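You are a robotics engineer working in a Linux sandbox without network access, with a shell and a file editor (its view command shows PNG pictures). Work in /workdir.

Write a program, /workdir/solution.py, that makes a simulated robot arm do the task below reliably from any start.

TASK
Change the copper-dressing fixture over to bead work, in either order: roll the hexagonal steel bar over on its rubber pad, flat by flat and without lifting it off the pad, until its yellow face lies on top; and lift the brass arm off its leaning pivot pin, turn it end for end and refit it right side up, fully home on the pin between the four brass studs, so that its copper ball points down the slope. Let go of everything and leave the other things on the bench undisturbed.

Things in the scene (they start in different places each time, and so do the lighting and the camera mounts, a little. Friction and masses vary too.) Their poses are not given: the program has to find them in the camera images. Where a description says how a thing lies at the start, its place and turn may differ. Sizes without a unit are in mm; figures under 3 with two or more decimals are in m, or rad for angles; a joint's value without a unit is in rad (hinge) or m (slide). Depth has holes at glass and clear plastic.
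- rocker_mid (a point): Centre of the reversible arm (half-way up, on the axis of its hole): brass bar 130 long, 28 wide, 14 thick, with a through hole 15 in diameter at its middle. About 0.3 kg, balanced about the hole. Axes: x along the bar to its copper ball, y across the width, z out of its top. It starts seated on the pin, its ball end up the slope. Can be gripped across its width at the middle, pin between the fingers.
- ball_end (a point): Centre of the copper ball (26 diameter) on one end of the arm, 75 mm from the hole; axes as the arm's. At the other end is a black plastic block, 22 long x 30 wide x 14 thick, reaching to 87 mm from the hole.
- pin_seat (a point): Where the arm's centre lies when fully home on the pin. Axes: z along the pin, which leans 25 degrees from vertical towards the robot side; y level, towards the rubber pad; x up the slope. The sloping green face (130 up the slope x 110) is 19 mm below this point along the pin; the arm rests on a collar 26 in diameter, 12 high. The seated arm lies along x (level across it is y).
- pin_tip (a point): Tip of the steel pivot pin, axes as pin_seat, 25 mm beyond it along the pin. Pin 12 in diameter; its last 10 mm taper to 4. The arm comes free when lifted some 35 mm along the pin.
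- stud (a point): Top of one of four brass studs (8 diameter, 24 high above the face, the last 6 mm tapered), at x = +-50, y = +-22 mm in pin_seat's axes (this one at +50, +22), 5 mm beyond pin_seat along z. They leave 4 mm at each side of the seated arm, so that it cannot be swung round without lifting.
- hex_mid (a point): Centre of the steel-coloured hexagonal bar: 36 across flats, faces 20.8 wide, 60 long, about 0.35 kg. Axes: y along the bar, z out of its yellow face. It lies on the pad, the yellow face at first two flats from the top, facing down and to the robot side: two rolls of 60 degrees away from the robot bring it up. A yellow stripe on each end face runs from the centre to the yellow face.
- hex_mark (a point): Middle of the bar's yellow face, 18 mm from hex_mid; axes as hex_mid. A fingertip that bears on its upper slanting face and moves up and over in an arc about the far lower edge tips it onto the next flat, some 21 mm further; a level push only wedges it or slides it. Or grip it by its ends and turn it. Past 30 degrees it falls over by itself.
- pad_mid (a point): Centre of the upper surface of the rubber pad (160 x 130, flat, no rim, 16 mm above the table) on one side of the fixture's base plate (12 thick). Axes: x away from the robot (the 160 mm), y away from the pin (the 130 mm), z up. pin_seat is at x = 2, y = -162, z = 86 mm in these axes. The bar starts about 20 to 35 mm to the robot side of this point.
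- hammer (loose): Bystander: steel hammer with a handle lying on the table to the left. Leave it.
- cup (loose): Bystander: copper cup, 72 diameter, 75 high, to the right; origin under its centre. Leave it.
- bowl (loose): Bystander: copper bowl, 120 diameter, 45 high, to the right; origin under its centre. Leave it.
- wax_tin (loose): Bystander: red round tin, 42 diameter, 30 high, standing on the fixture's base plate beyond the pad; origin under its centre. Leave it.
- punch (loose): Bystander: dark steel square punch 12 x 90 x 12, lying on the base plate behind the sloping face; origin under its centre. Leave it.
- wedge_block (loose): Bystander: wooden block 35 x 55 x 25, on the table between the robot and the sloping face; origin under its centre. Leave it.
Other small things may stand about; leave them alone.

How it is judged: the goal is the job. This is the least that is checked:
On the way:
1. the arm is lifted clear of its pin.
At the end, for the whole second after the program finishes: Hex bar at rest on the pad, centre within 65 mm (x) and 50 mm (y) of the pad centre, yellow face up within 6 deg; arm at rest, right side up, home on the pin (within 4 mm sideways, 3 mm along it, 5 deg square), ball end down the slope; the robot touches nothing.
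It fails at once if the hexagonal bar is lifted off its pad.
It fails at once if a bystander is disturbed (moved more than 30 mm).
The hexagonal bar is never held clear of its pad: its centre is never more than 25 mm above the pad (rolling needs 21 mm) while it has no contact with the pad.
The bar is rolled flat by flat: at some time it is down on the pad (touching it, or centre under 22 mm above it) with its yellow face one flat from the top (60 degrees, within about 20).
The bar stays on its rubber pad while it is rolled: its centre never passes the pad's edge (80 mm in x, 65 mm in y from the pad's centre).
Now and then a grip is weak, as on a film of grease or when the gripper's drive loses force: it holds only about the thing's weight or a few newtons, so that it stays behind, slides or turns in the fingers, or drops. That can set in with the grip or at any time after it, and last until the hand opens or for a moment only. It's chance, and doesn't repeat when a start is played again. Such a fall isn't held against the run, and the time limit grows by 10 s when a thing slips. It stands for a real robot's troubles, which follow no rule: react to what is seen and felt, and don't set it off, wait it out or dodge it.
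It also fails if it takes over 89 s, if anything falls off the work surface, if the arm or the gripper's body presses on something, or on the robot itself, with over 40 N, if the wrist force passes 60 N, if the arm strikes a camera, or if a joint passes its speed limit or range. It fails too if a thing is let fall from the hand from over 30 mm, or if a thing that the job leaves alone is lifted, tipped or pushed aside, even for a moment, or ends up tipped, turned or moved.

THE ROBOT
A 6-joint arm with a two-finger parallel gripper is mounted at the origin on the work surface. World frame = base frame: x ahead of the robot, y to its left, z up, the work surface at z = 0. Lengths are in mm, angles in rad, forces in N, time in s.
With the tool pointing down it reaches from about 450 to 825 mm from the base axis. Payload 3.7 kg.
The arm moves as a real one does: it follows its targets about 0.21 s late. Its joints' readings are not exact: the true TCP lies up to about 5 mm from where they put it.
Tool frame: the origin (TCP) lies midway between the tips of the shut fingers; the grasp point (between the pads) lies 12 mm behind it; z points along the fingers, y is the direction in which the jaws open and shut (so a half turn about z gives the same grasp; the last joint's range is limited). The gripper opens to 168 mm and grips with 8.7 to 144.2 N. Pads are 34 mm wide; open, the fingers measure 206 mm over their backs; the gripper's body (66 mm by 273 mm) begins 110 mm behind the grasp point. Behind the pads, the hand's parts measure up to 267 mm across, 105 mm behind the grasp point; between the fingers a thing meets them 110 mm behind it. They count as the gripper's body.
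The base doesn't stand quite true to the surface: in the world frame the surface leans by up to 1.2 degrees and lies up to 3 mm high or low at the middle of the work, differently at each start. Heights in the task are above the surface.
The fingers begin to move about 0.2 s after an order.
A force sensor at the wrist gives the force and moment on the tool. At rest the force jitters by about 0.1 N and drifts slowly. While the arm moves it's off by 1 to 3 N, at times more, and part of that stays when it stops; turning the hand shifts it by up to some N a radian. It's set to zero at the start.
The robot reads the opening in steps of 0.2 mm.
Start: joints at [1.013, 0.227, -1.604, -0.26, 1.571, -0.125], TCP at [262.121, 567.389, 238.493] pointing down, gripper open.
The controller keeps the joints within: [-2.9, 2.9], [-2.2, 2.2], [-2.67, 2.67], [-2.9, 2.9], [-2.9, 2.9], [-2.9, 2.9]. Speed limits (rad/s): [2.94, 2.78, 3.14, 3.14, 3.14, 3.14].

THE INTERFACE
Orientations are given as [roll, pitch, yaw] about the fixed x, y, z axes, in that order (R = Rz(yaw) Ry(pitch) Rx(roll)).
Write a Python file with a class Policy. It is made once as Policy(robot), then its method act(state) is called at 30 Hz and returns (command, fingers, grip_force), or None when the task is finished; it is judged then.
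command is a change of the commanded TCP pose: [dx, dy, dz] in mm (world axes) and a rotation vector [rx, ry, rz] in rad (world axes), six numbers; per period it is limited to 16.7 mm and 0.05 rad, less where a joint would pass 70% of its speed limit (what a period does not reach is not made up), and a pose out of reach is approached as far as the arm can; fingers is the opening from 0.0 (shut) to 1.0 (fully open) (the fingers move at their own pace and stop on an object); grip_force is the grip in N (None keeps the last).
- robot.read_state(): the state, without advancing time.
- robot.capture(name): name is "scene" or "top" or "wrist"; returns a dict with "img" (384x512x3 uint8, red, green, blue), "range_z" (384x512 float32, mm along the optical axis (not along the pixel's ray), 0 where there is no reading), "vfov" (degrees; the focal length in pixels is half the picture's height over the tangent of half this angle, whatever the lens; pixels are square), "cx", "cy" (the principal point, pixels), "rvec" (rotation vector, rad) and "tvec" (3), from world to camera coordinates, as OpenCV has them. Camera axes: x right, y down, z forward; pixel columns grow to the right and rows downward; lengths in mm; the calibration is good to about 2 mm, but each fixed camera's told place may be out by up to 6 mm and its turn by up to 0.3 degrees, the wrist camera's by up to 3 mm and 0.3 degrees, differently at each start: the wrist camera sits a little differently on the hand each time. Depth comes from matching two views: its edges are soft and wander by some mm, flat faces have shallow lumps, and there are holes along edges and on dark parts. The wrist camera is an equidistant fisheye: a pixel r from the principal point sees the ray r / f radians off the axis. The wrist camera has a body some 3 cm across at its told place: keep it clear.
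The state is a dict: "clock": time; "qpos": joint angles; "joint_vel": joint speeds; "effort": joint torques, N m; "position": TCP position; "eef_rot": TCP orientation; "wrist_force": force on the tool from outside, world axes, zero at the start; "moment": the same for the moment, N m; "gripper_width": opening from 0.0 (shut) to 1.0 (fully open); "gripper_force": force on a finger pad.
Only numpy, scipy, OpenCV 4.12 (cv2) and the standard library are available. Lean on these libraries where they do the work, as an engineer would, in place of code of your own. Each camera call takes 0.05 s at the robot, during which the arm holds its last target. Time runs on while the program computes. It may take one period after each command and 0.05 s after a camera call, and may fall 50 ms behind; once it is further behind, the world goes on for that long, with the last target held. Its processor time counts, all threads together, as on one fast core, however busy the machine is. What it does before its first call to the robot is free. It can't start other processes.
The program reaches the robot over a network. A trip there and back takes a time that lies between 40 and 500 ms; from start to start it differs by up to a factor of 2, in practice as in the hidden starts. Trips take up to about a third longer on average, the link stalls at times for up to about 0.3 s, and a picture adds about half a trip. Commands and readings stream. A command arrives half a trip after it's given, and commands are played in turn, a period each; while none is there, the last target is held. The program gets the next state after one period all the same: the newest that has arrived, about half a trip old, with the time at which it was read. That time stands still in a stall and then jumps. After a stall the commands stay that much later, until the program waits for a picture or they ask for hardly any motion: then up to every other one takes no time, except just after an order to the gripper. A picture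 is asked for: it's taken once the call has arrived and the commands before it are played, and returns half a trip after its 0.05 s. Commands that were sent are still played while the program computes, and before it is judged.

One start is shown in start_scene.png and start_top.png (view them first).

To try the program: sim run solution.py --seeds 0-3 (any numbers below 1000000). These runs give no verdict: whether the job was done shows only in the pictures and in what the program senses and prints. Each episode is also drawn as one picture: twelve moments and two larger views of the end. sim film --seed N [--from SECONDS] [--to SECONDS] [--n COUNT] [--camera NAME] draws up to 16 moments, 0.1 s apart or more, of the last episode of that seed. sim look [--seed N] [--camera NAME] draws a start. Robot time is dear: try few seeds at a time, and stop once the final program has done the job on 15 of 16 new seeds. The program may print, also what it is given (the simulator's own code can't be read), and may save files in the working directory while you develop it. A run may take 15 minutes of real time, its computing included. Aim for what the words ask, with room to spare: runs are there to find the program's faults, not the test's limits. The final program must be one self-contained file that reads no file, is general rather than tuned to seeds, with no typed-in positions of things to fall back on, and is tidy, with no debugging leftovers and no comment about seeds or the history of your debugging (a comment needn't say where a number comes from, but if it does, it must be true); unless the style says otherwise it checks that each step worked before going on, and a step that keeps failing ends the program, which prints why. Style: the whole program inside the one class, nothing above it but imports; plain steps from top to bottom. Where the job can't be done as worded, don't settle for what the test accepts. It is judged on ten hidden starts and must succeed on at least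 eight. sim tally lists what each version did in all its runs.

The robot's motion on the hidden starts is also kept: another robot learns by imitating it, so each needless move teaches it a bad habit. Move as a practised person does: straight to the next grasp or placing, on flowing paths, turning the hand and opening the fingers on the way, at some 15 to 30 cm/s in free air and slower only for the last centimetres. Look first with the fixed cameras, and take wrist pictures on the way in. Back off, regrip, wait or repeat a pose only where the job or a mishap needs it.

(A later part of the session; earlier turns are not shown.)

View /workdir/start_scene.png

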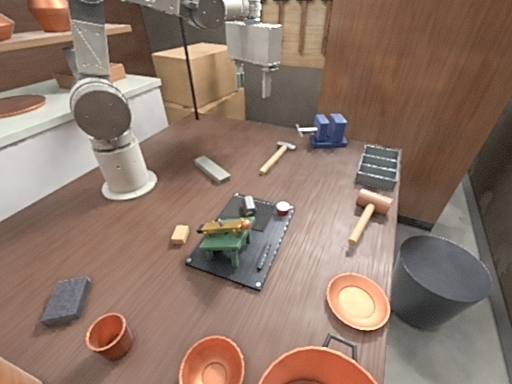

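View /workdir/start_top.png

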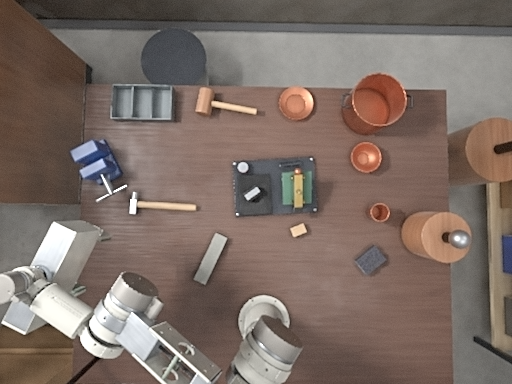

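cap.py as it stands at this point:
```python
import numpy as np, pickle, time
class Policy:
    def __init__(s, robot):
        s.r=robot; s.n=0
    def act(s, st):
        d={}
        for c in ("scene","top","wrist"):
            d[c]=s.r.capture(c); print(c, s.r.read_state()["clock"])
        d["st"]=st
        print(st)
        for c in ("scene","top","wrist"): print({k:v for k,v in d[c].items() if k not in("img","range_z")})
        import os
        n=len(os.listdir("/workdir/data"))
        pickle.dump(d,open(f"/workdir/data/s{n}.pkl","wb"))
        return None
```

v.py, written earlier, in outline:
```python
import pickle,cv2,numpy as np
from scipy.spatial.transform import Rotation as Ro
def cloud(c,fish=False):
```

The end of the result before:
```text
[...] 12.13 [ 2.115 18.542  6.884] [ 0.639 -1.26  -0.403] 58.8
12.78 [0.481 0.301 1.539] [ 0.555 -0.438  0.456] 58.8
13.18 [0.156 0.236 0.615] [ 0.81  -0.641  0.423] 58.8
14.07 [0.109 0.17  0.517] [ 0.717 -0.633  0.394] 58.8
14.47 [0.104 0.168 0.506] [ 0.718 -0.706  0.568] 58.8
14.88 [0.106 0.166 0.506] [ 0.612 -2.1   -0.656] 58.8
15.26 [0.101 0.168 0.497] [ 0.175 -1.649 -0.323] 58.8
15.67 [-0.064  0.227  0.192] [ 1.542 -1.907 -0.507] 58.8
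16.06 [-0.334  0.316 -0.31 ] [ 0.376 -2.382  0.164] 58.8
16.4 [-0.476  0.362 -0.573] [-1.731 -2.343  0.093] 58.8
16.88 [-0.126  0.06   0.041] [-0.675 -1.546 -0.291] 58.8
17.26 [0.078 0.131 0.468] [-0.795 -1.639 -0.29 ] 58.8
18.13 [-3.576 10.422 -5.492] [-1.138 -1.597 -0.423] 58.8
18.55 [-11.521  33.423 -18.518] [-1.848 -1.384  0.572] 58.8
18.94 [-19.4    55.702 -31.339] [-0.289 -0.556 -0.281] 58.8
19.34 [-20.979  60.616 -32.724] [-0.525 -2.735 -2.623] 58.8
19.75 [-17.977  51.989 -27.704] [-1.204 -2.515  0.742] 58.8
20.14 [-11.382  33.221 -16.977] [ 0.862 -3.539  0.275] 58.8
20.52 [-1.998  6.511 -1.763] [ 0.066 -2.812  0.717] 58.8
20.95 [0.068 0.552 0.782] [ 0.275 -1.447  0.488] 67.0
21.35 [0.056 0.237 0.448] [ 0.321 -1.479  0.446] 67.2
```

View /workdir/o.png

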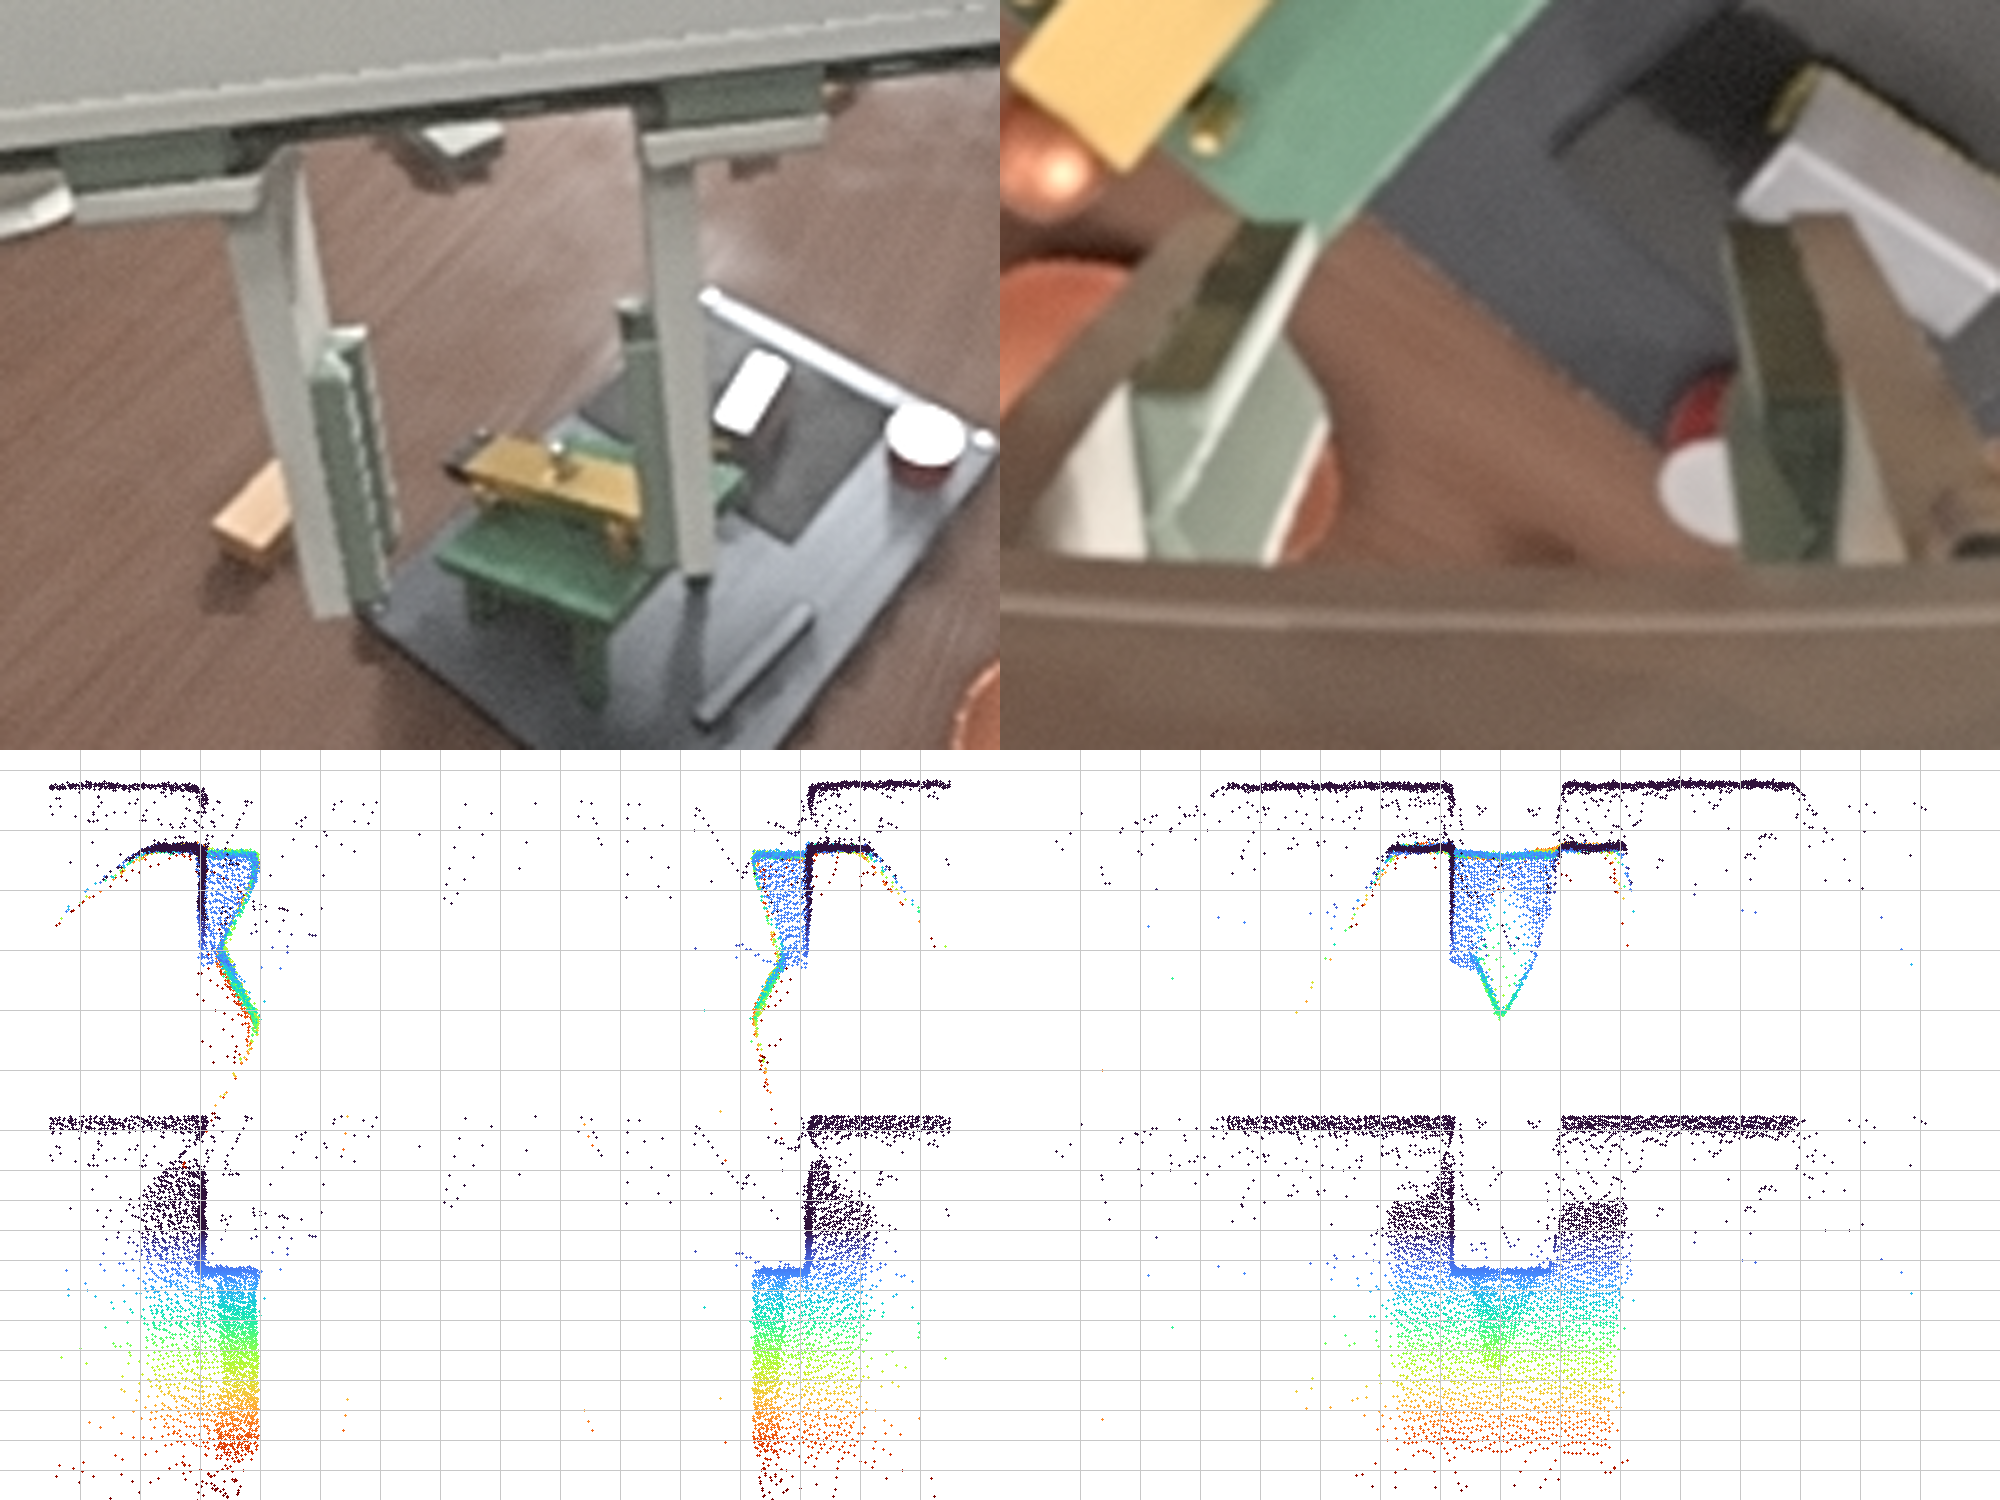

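```bash
cd /workdir; mkdir -p tops; cat > cap.py <<'E'
import numpy as np, pickle
class Policy:
    def __init__(s, robot):
        s.r=robot
    def act(s, st):
        d={c:s.r.capture(c) for c in ("top","scene","wrist")}; d["st"]=st
        n=int(abs(d['top']['tvec'][2])*1000)%100000
        print(n, s.r.read_state()['clock'])
        pickle.dump(d,open(f"/workdir/tops/{n}.pkl","wb"))
E
sim run cap.py --seeds 0-19 | grep -E "^seed|^    [0-9]" | paste - - ; python3 - <<'E'
import pickle,glob,cv2,numpy as np
T=[]
for f in sorted(glob.glob('tops/*')):
    im=cv2.resize(pickle.load(open(f,'rb'))['top']['img'][110:270,180:370,::-1],None,fx=2,fy=2,interpolation=cv2.INTER_CUBIC)
    cv2.putText(im,f[5:-4],(5,20),0,.6,(0,255,255),2);T.append(im)
cv2.imwrite('o.png',np.vstack([np.hstack(T[i:i+5]) for i in range(0,20,5)]))
E
```

View /workdir/o.png

```text
seed 0: ran (2.01 s)	    11256 0.625
seed 1: ran (2.01 s)	    35197 0.6083
seed 2: ran (2.04 s)	    30774 0.6917
seed 3: ran (1.9 s)	    35232 0.5583
seed 4: ran (1.96 s)	    37118 0.6083
seed 5: ran (2.06 s)	    23455 0.7
seed 6: ran (2.02 s)	    39856 0.6667
seed 7: ran (1.95 s)	    4792 0.6
seed 8: ran (1.88 s)	    37264 0.5333
seed 9: ran (2.1 s)	    36755 0.725
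seed 10: ran (1.96 s)	    67754 0.6083
seed 11: ran (2.16 s)	    33345 0.7917
seed 12: ran (1.87 s)	    20284 0.525
seed 13: ran (1.83 s)	    51656 0.5
seed 14: ran (1.96 s)	    39243 0.6083
seed 15: ran (1.87 s)	    34168 0.5333
seed 16: ran (1.87 s)	    31774 0.525
seed 17: ran (2.09 s)	    33604 0.725
seed 18: ran (2.09 s)	    37945 0.725
seed 19: ran (2.07 s)	    25647 0.7167
```

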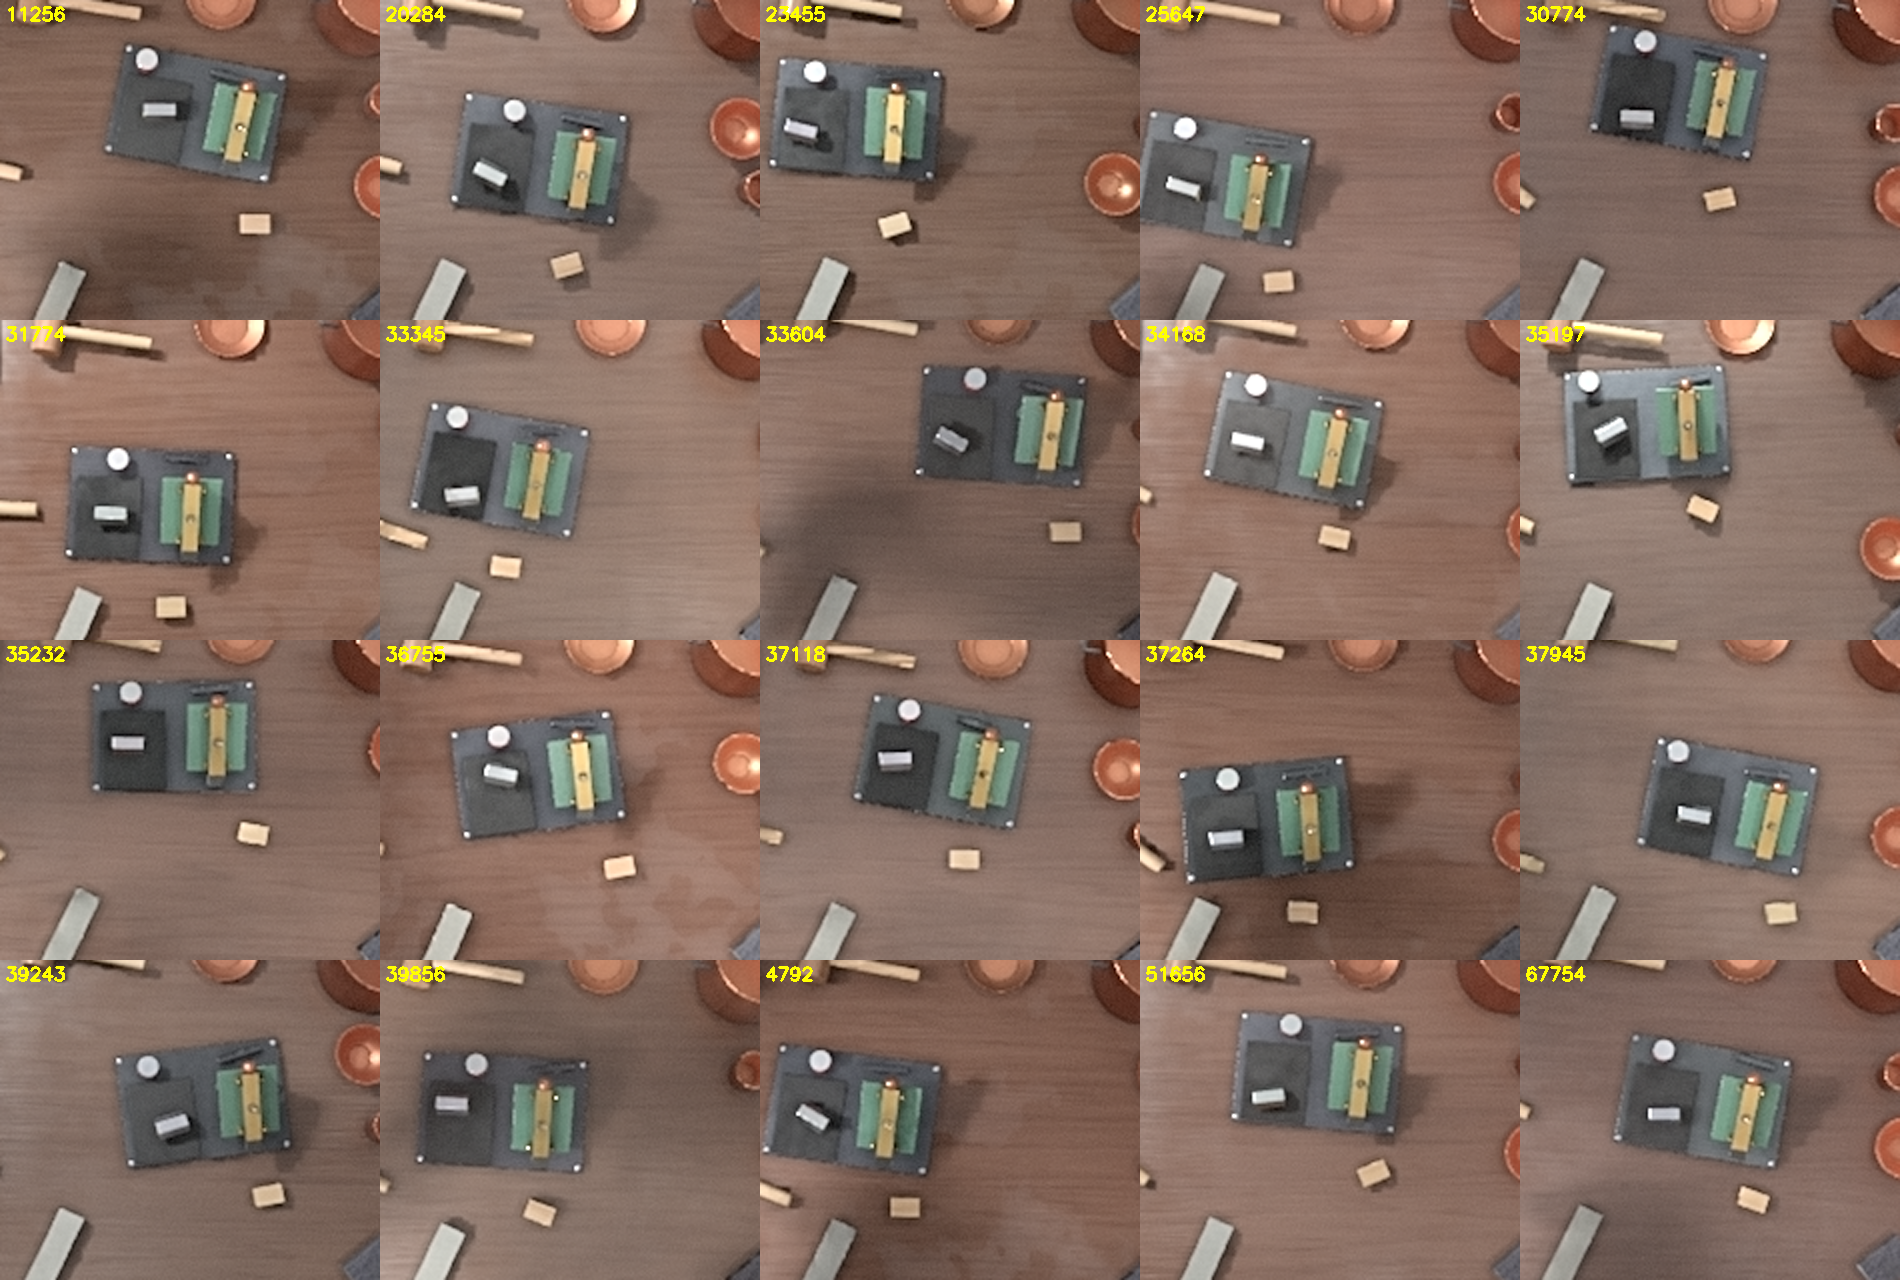

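```bash
cd /workdir; cat > an.py <<'E'
import pickle,glob,numpy as np,cv2
from v import *
np.set_printoptions(precision=2,suppress=True,linewidth=170)
def ik(p,R):
    z=R[:,2];W=p-313.39*z
    q1=np.arctan2(W[1],W[0])-np.arcsin(78/np.hypot(W[0],W[1]))
    e=np.array([np.cos(q1),np.sin(q1),0]);n=np.array([-e[1],e[0],0])
    a=np.cross(z,n);a/=np.linalg.norm(a)
    J=W-230.16*a;u,v=J@e,J[2]-309.58
    c=(u*u+v*v-334.6**2-325.74**2)/(2*334.6*325.74);q3=-np.arccos(c)
    q2=np.arctan2(u,v)-np.arctan2(325.74*np.sin(-q3),334.6+325.74*c)
    q4=np.arctan2(a@e,a[2])-q2+q3
    q5=np.arccos(-z@n)
    q6=np.arctan2(R[:,1]@a,R[:,0]@a)
    return np.array([q1,q2,q3,q4,q5,q6]),(u,J[2])
def O(yaw,pitch): return (Ro.from_euler('z',yaw)*Ro.from_euler('y',pitch)*Ro.from_euler('x',np.pi)).as_matrix()
if __name__=='__main__':
  log,pics=pickle.load(open('data/ex1.pkl','rb'))
  for l in log[::150]: print(l['qpos'],ik(l['position'],Ro.from_euler('xyz',l['eef_rot']).as_matrix()))
  for f in sorted(glob.glob('tops/*')):
    c=pickle.load(open(f,'rb'))['top'];P=cloud(c);hsv=cv2.cvtColor(c['img'],cv2.COLOR_RGB2HSV)
    g=(hsv[...,0]>50)&(hsv[...,0]<85)&(hsv[...,1]>40)&(P[...,2]>35)&(P[...,2]<135)&(P[...,0]>400)&(P[...,0]<850)&(abs(P[...,1])<350)
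    G=P[g];m=np.median(G,0);G=G[np.linalg.norm(G-m,axis=1)<120]
    (cx,cy),(w,h),a=cv2.minAreaRect(G[:,:2].astype(np.float32));yaw=np.radians((a+45)%90-45)
    Rf=Ro.from_euler('z',yaw).as_matrix();seat=np.array([cx,cy,102])+Rf@[-8,0,0]
    pad=seat-Rf@[2,-162,86];L=(P-pad)@Rf
    ok=(abs(L[...,0])<78)&(abs(L[...,1])<66)&(c['range_z']>0);z0=np.median(L[ok][:,2])
    B=L[ok&(L[...,2]>z0+20)];b=B.mean(0);v=np.linalg.svd(B[:,:2]-b[:2])[2][0];by=np.arctan(-v[0]/v[1])
    q,j=ik(seat,O(yaw,-.436));bw=pad+Rf@[b[0],b[1],16]
    print(f[5:-4],seat,round(np.degrees(yaw)),round(z0),'bar',b[:2].round(),round(np.degrees(by)),'q3,q6',q[[2,5]],np.round(j),'bar',[np.r_[ik(bw,O(yaw+by,t))[0][2],ik(bw,O(yaw+by,t))[1]].round(2) for t in(-.52,-.8)])
E
python3 an.py
```

```text
[ 1.01  0.23 -1.6  -0.26  1.57 -0.13] (array([ 1.01,  0.23, -1.6 , -0.26,  1.57,  0.13]), (np.float64(390.11605063755076), np.float64(551.6263307884449)))
[ 0.03  0.35 -1.98 -0.83  1.57  0.03] (array([ 0.03,  0.35, -1.98, -0.83,  1.57, -0.03]), (np.float64(352.0537612462136), np.float64(400.4485367997797)))
[-0.28  0.13 -2.23 -1.11  1.69 -0.26] (array([-0.28,  0.13, -2.23, -1.11,  1.69,  0.26]), (np.float64(273.709471279929), np.float64(409.4115111202595)))
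[-0.32  0.19 -2.32 -1.34  1.7   2.26] (array([-0.32,  0.19, -2.32, -1.34,  1.7 , -2.26]), (np.float64(256.6543481146188), np.float64(375.920268422213)))
11256 [ 609.17 -148.78  102.  ] -13 3 bar [-1. -7.] 11 q3,q6 [-2.27  0.16] [279. 290.] bar [array([ -2.18, 279.6 , 190.09]), array([ -2.08, 248.59,  85.86])]
20284 [510.35 -71.58 102.  ] -7 -1 bar [-17.  13.] -15 q3,q6 [-2.63  0.2 ] [165. 291.] bar [array([ -2.48, 188.31, 206.51]), array([ -2.33, 169.05, 110.31])]
23455 [590.33  57.27 102.  ] -6 0 bar [-11.  18.] -9 q3,q6 [-2.37 -0.08] [249. 289.] bar [array([ -2.12, 308.26, 209.17]), array([ -2.03, 288.52, 111.97])]
25647 [484.    88.68 102.  ] -11 1 bar [-10. -21.] -7 q3,q6 [-2.67 -0.26] [153. 292.] bar [array([ -2.39, 224.67, 218.36]), array([ -2.28, 207.47, 128.52])]
30774 [653.87 -67.06 102.  ] -9 5 bar [-48. -11.] 8 q3,q6 [-2.16  0.06] [311. 289.] bar [array([ -2.19, 277.46, 189.78]), array([ -2.08, 248.63,  85.46])]
31774 [480.87 -34.09 102.  ] -4 1 bar [-1. -7.] 2 q3,q6 [-2.74  0.21] [131. 291.] bar [array([ -2.56, 146.13, 190.75]), array([ -2.36, 119.63,  86.91])]
33345 [527.5   35.97 102.  ] -11 -6 bar [-40. -23.] 17 q3,q6 [-2.57 -0.13] [185. 290.] bar [array([ -2.46, 184.48, 190.24]), array([ -2.29, 156.9 ,  86.11])]
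33604 [ 618.24 -202.65  102.  ] -3 0 bar [-21.  16.] -30 q3,q6 [-2.18  0.43] [305. 298.] bar [array([ -2.24, 266.98, 203.09]), array([ -2.13, 245.95, 103.66])]
34168 [576.98 -28.61 102.  ] -11 -1 bar [-2.  2.] 4 q3,q6 [-2.42 -0.  ] [231. 289.] bar [array([ -2.23, 265.25, 192.92]), array([ -2.11, 239.79,  89.56])]
35197 [642.01   2.27 102.  ] 1 -5 bar [  3. -14.] 33 q3,q6 [-2.22  0.15] [295. 290.] bar [array([ -2.14, 300.93, 206.6 ]), array([ -2.08, 266.82, 108.39])]
35232 [644.94 -75.55 102.  ] 1 6 bar [-10.   6.] 3 q3,q6 [-2.19  0.29] [302. 293.] bar [array([ -2.2 , 275.22, 189.79]), array([ -2.09, 244.68,  85.47])]
36755 [589.84 -62.59 102.  ] 7 -4 bar [ 36. -16.] -18 q3,q6 [-2.38  0.42] [246. 297.] bar [array([ -2.25, 259.8 , 192.76]), array([ -2.12, 234.26,  89.36])]
37118 [592.69 -98.   102.  ] -9 -1 bar [ 9. 12.] 13 q3,q6 [-2.35  0.16] [253. 290.] bar [array([ -2.22, 269.26, 190.05]), array([ -2.11, 238.27,  85.81])]
37264 [493.45 -21.41 102.  ] 6 2 bar [-9. -2.] -2 q3,q6 [-2.7   0.38] [143. 296.] bar [array([ -2.61, 126.  , 189.86]), array([-2.38, 97.9 , 85.61])]
37945 [ 478.98 -147.22  102.  ] -12 -3 bar [-17. -16.] 0 q3,q6 [-2.68  0.3 ] [150. 293.] bar [array([ -2.6 , 131.54, 189.92]), array([ -2.38, 103.58,  85.7 ])]
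39243 [ 552.84 -158.17  102.  ] 11 5 bar [-12. -14.] 10 q3,q6 [-2.41  0.73] [236. 314.] bar [array([ -2.6 , 151.27, 217.73]), array([ -2.5 , 110.48, 131.35])]
39856 [537.41  -2.1  102.  ] -3 2 bar [33. 14.] 2 q3,q6 [-2.56  0.12] [189. 290.] bar [array([ -2.29, 247.36, 191.86]), array([ -2.15, 221.22,  88.2 ])]
4792 [531.66  89.84 102.  ] -6 9 bar [ -8. -19.] -26 q3,q6 [-2.53 -0.16] [197. 290.] bar [array([ -2.22, 285.5 , 242.56]), array([ -2.18, 272.45, 168.41])]
51656 [618.25 -98.11 102.  ] -4 1 bar [-41.   9.] 15 q3,q6 [-2.27  0.25] [278. 292.] bar [array([ -2.35, 227.59, 192.64]), array([ -2.22, 194.42,  89.33])]
67754 [ 529.97 -121.34  102.  ] -11 -2 bar [-27. -12.] 18 q3,q6 [-2.54  0.22] [194. 291.] bar [array([ -2.52, 164.64, 193.55]), array([ -2.35, 129.91,  90.96])]
```

```bash
cd /workdir; cat > an2.py <<'E'
from an import *
T=[]
for f in sorted(glob.glob('tops/*')):
    d=pickle.load(open(f,'rb'));c=d['top'];P=cloud(c);hsv=cv2.cvtColor(c['img'],cv2.COLOR_RGB2HSV)
    g=(hsv[...,0]>50)&(hsv[...,0]<85)&(hsv[...,1]>40)&(P[...,2]>35)&(P[...,2]<135)&(P[...,0]>400)&(P[...,0]<850)&(abs(P[...,1])<350)
    G=P[g];m=np.median(G,0);G=G[np.linalg.norm(G-m,axis=1)<120]
    (cx,cy),(w,h),a=cv2.minAreaRect(G[:,:2].astype(np.float32));yaw=np.radians((a+45)%90-45)
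    Rf=Ro.from_euler('z',yaw).as_matrix();seat=np.array([cx,cy,102])+Rf@[-8,0,0]
    pad=seat-Rf@[2,-162,86]
    c=d['scene'];X=Ro.from_rotvec(c['rvec']).apply(pad)+c['tvec'];fo=192/np.tan(np.radians(37));u,v=(X[:2]/X[2]*fo+[c['cx'],c['cy']]).astype(int)
    im=cv2.resize(c['img'][v-30:v+24,u-32:u+32,::-1],None,fx=6,fy=6,interpolation=cv2.INTER_CUBIC)
    cv2.putText(im,f[5:-4],(5,20),0,.6,(0,255,255),2);T.append(im)
cv2.imwrite('o.png',np.vstack([np.hstack(T[i:i+5]) for i in range(0,20,5)]))
log,pics=pickle.load(open('data/ex1.pkl','rb'))
out=[]
for k in (1,4):
  n,c,s=[p for p in pics if p[0]=='scene'][k];P=cloud(c);m=(c['range_z']>0)&(P[...,2]>15)&(np.hypot(P[...,0],P[...,1])<650)
  Rq=Ro.from_euler('z',s['qpos'][0]).as_matrix();L=P[m]@Rq;C=c['img'][m][:,::-1]
  print(s['qpos'],ik(s['position'],Ro.from_euler('xyz',s['eef_rot']).as_matrix())[1])
  im=np.full((750,1500,3),255,np.uint8)
  for g in range(0,1500,50): cv2.line(im,(g,0),(g,750),(200,200,200));cv2.line(im,(0,g),(1500,g),(200,200,200))
  for t in L:
    col=[int(v) for v in cv2.applyColorMap(np.uint8([[np.clip((t[1]+200)*.7,0,255)]]),cv2.COLORMAP_TURBO)[0,0]]
    cv2.circle(im,(int(200+t[0]),int(750-t[2])),1,col,-1)
    col=[int(v) for v in cv2.applyColorMap(np.uint8([[np.clip((t[0]+100)*.5,0,255)]]),cv2.COLORMAP_TURBO)[0,0]]
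    if t[0]<330:cv2.circle(im,(int(1200+t[1]),int(750-t[2])),1,col,-1)
  out.append(im)
cv2.imwrite('w.png',np.vstack(out))
E
python3 an2.py
```

View /workdir/o.png

View /workdir/w.png

```text
[ 0.04  0.49 -2.45 -1.88  1.55  0.04] (np.float64(221.19186480208603), np.float64(284.874148675741))
[-0.32  0.2  -2.33 -1.38  1.7  -0.29] (np.float64(253.0454966966202), np.float64(371.11065788138046))
```

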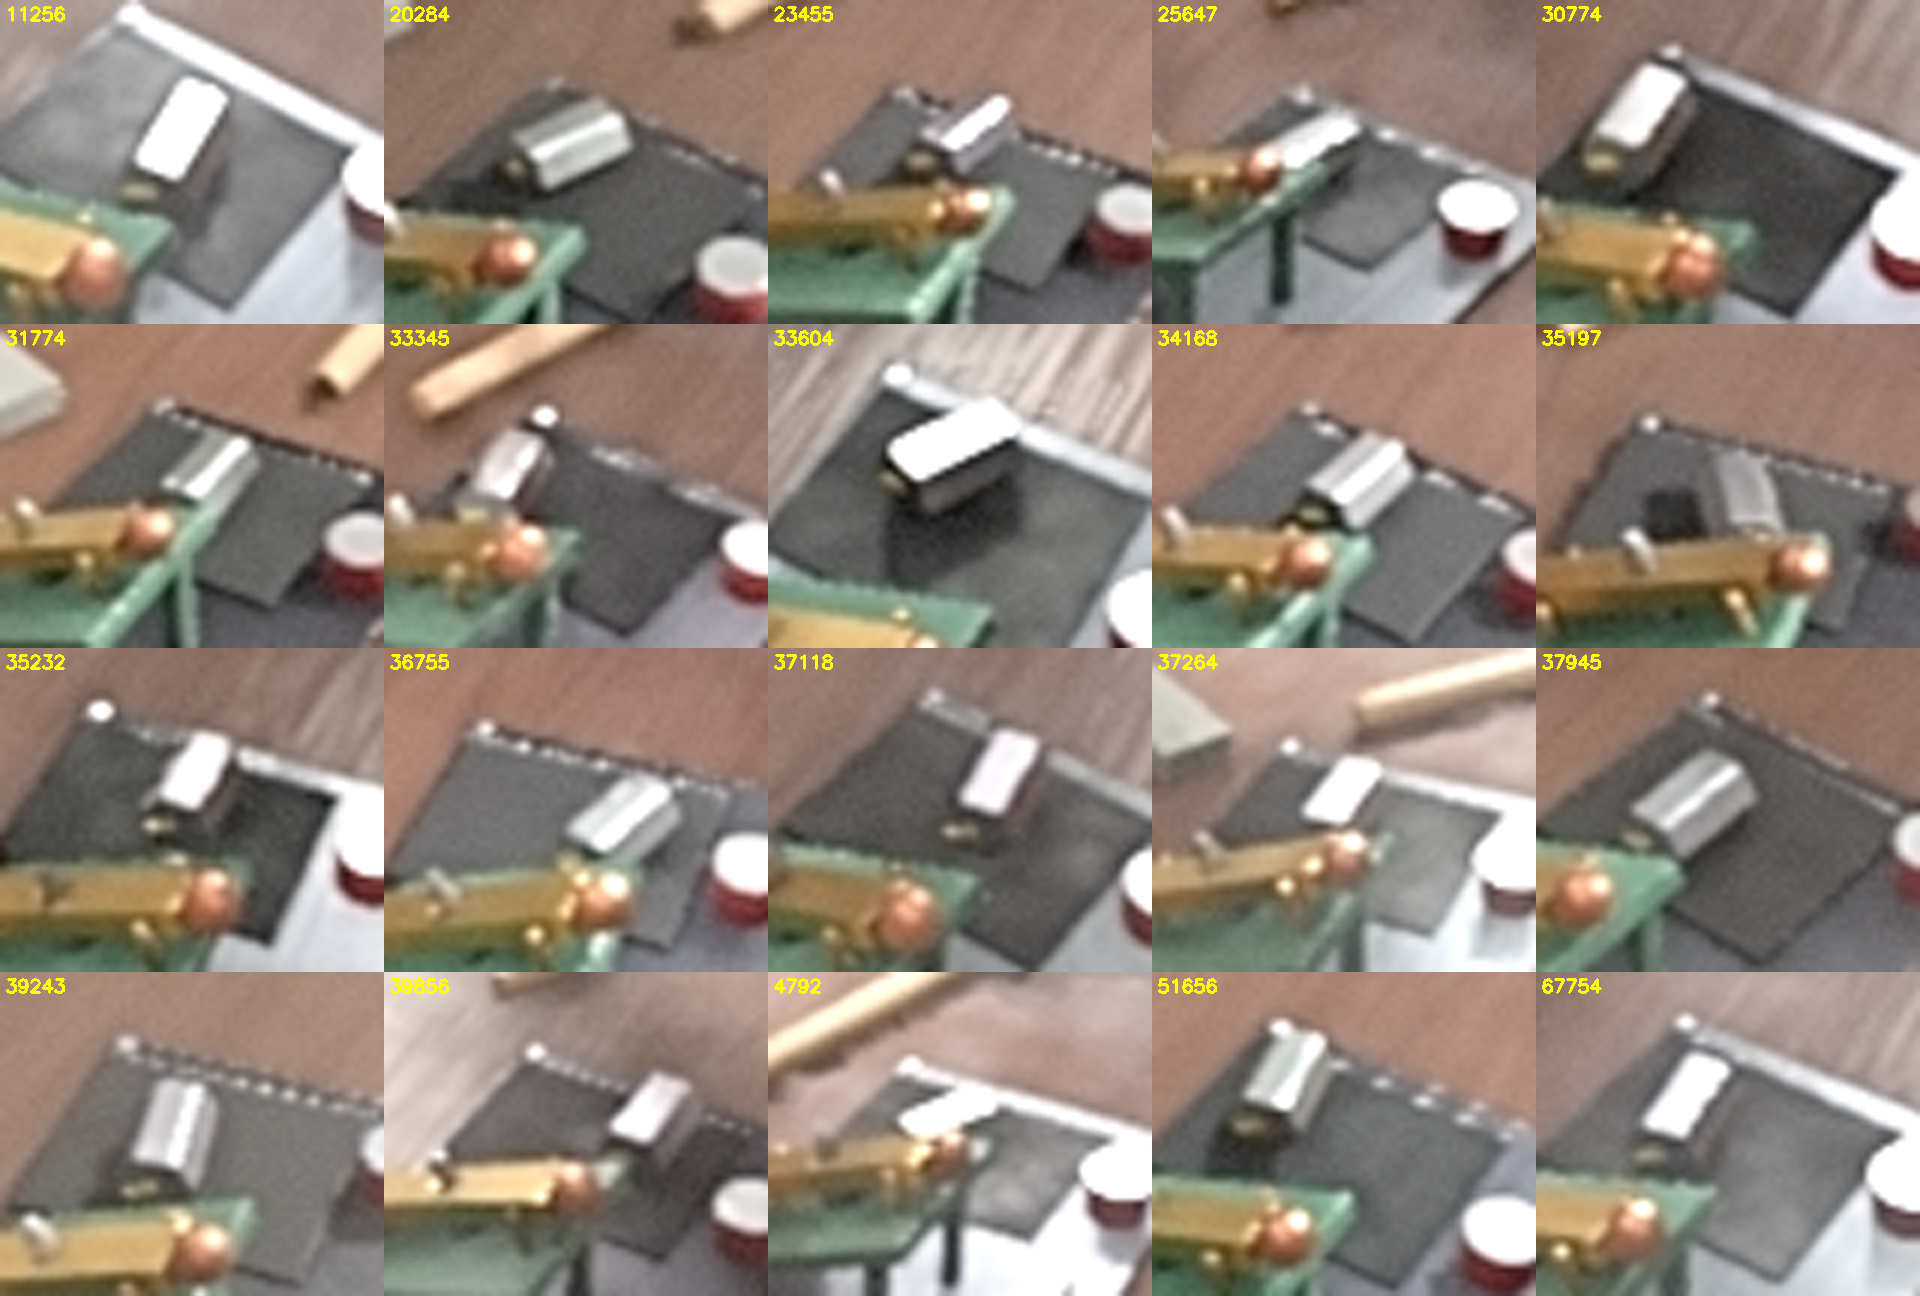

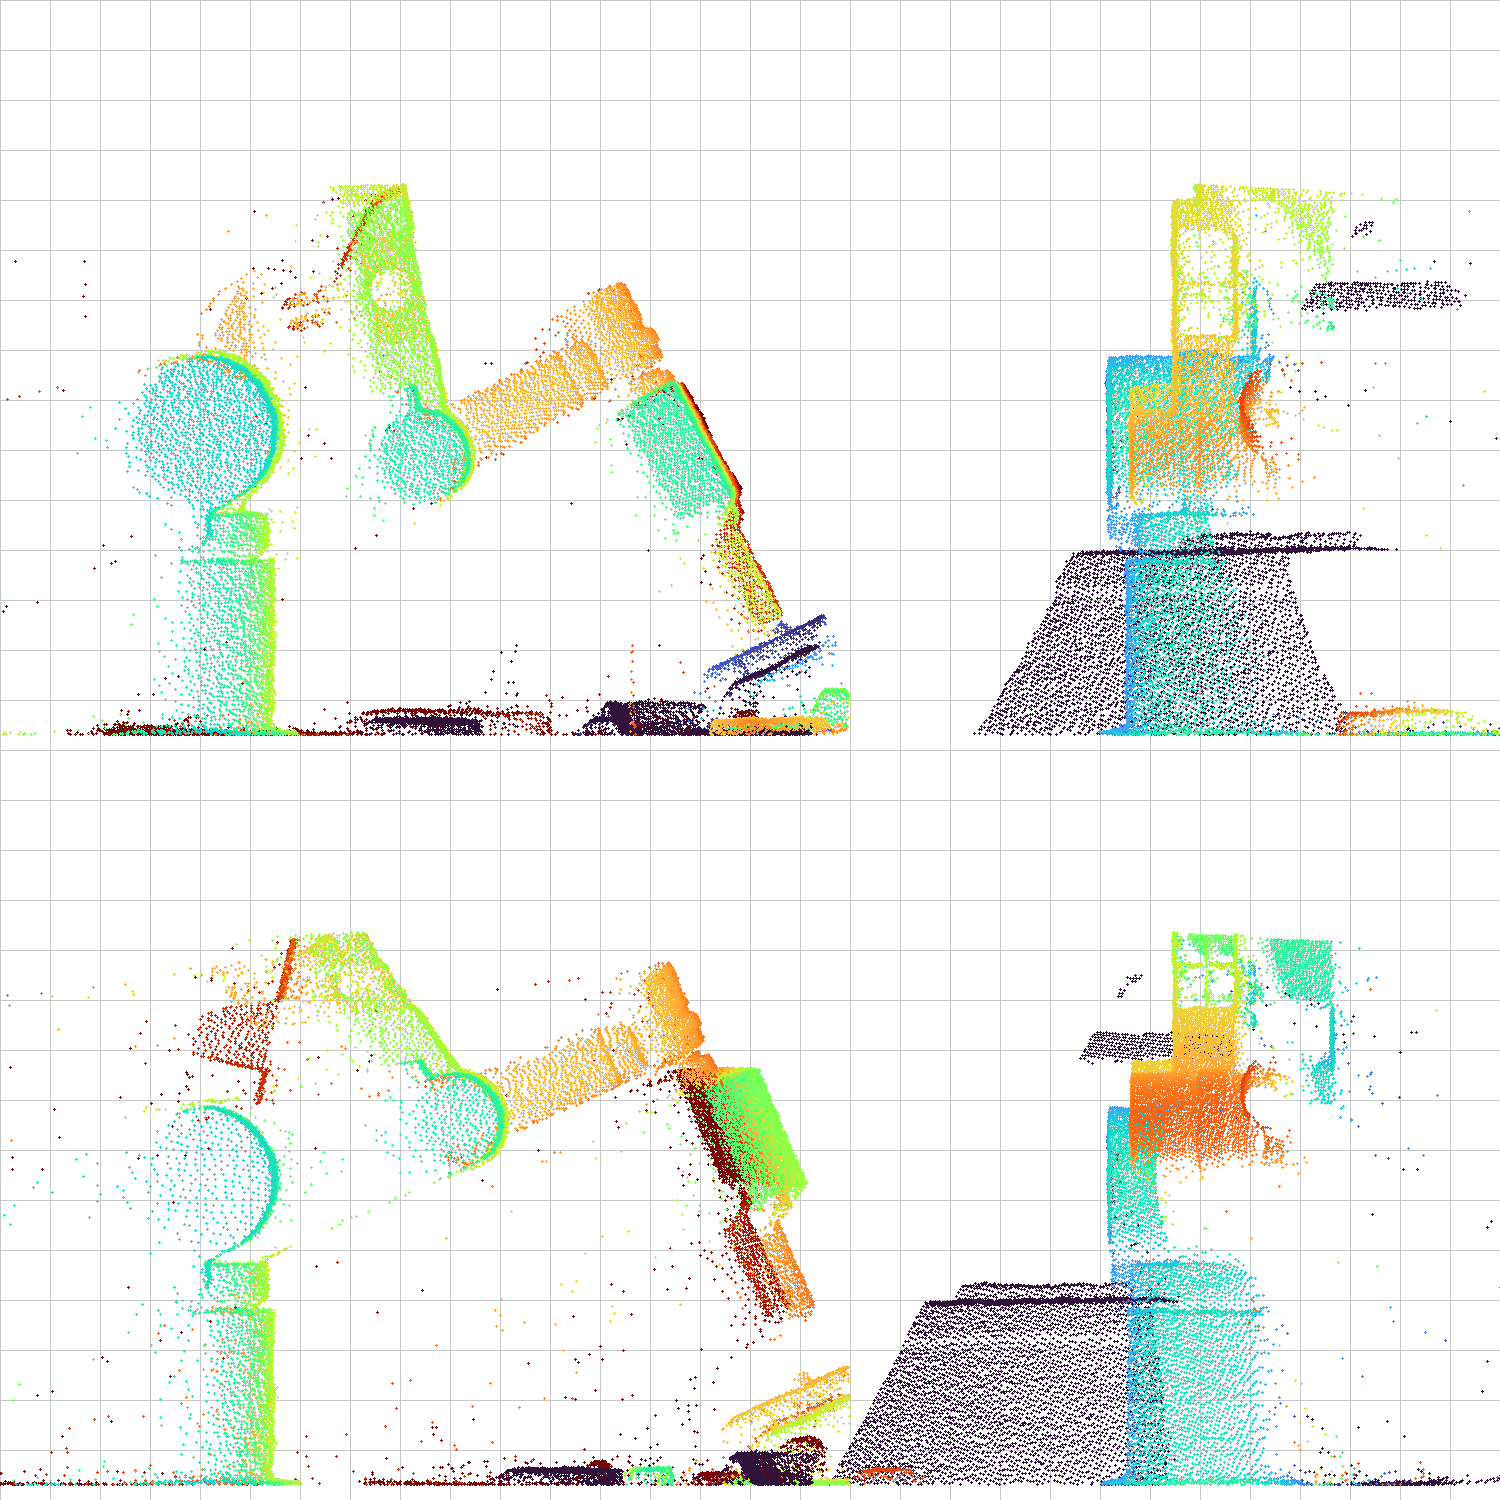

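```bash
cd /workdir; cat > cal.py <<'E'
from an import *
def cal(c,s):
    Rt=Ro.from_euler('xyz',s['eef_rot']).as_matrix();T=((cloud(c,1)-s['position'])@Rt)[c['range_z']>0]
    half=s['gripper_width']*84
    o=np.zeros(3);out=[]
    for it in range(3):
        X=T-o;x,y,z=X.T;ay=abs(y)-half;r=[]
        for sg in(1,-1):
            k=y*sg>0
            fr=k&(abs(x-17)<4)&(ay>3)&(ay<16)&(z>-55)&(z<-10)
            inn=k&(abs(ay-9)<4)&(x>3)&(x<13)&(z>-100)&(z<-70)
            top=k&(abs(z+62)<4)&(ay>3.5)&(ay<7.5)&(x>7)&(x<14)
            r.append([np.median(x[fr])-17,np.median(y[inn])-sg*(half+9),np.median(z[top])+62,fr.sum(),inn.sum(),top.sum()])
        r=np.array(r);o+=np.nanmean(r[:,:3],0)
    return o,r[0]-np.r_[r[1,:3],0,0,0]
import warnings;warnings.simplefilter('ignore')
log,pics=pickle.load(open('data/ex1.pkl','rb'))
W=[p for p in pics if p[0]=='wrist']
for k in(1,2,3,5,6,7):print(W[k][2]['gripper_width'],*cal(*W[k][1:]))
for f in sorted(glob.glob('tops/*')):
    d=pickle.load(open(f,'rb'));print(f,*cal(d['wrist'],d['st']))
c=W[6][1];s=W[6][2];Rt=Ro.from_euler('xyz',s['eef_rot']).as_matrix();R=Ro.from_rotvec(c['rvec']).as_matrix()
np.set_printoptions(precision=5);print(Rt.T@(-R.T@c['tvec']-s['position']),Ro.from_matrix(Rt.T@R.T).as_rotvec())
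P=cloud(c,1);n=np.array([-.415,.08,.906]);h=P@n;h0=np.median(h[150:165,160:175])
cv2.imwrite('o.png',cv2.resize(np.hstack([c['img'][40:230,100:290,::-1],hcol(h,h0-25,h0+20,c['range_z']>0)[40:230,100:290]]),None,fx=5,fy=5,interpolation=cv2.INTER_NEAREST))
E
python3 cal.py
```

View /workdir/o.png

```text
0.49994048327580054 [-0.5   0.89 -4.08] [ -0.07  -0.9    0.16 537.   109.    85.  ]
0.49994048327580054 [-0.53  0.85 -4.09] [ -0.07  -0.59   0.41 546.   102.    88.  ]
0.003124628020473753 [-0.42  0.03 -4.06] [  0.11  -2.45   0.11 569.    12.    93.  ]
0.34995833829306033 [-0.44  0.84 -4.18] [ -0.19  -0.95   0.37 558.    67.    96.  ]
0.34995833829306033 [-0.45  0.91 -4.07] [  0.03  -1.     0.25 555.    56.    93.  ]
0.39995238662064037 [-0.51  0.77 -4.14] [ -0.25  -0.91   0.42 555.    89.    87.  ]
tops/11256.pkl [-0.47  0.7  -4.06] [  0.22  -0.95   0.36 509.   183.    72.  ]
tops/20284.pkl [ 1.92 -0.36 -4.9 ] [ -0.32  -0.74   0.46 488.   148.    72.  ]
tops/23455.pkl [ 3.19  0.56 -1.99] [ -0.48  -0.33   0.06 453.   108.    78.  ]
tops/25647.pkl [ 0.49 -1.41 -2.75] [ -0.71  -0.54   0.07 496.   186.    71.  ]
tops/30774.pkl [-0.95  0.51 -2.66] [ -0.57  -0.35  -0.49 491.   179.    72.  ]
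tops/31774.pkl [-0.48 -0.53 -4.74] [ -0.22  -0.88  -0.09 501.   184.    72.  ]
tops/33345.pkl [-1.4   0.74 -1.63] [ -0.24   0.08  -0.58 492.   196.    72.  ]
tops/33604.pkl [ 2.89 -0.51 -4.95] [ -0.75  -0.16  -0.3  504.   161.    80.  ]
tops/34168.pkl [ 1.19 -2.44 -4.78] [ -0.25  -0.66   0.46 483.   150.    79.  ]
tops/35197.pkl [-0.36 -1.99 -2.94] [  0.25  -0.21   0.14 483.   163.    76.  ]
tops/35232.pkl [ 1.18  0.03 -4.37] [ -0.11  -0.94   0.22 469.   148.    69.  ]
tops/36755.pkl [ 1.39  1.23 -3.89] [ -0.38  -0.96  -0.32 482.   177.    74.  ]
tops/37118.pkl [ 1.57 -0.19 -0.56] [  0.25  -0.99   0.61 462.   102.    73.  ]
tops/37264.pkl [ 0.14 -1.19 -3.34] [ -0.7   -0.19  -0.27 488.   165.    73.  ]
tops/37945.pkl [-1.12  0.34 -4.46] [ -0.64  -0.21  -0.01 490.   188.    75.  ]
tops/39243.pkl [-0.46  0.73 -3.  ] [ -0.37  -0.07   0.46 503.   178.    75.  ]
tops/39856.pkl [ 0.68  0.82 -4.83] [ -0.05  -0.08   0.27 476.   173.    73.  ]
tops/4792.pkl [ 0.53 -0.95 -3.02] [  0.38   0.17   0.14 498.   141.    80.  ]
tops/51656.pkl [ 1.06  1.73 -4.13] [  0.01  -0.43  -0.62 478.   182.    73.  ]
tops/67754.pkl [-0.8  -2.19 -1.09] [  0.03   0.55   0.25 475.   124.    71.  ]
[  82.15285   15.847   -220.39294] [-0.18871 -0.18888  1.56363]
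```

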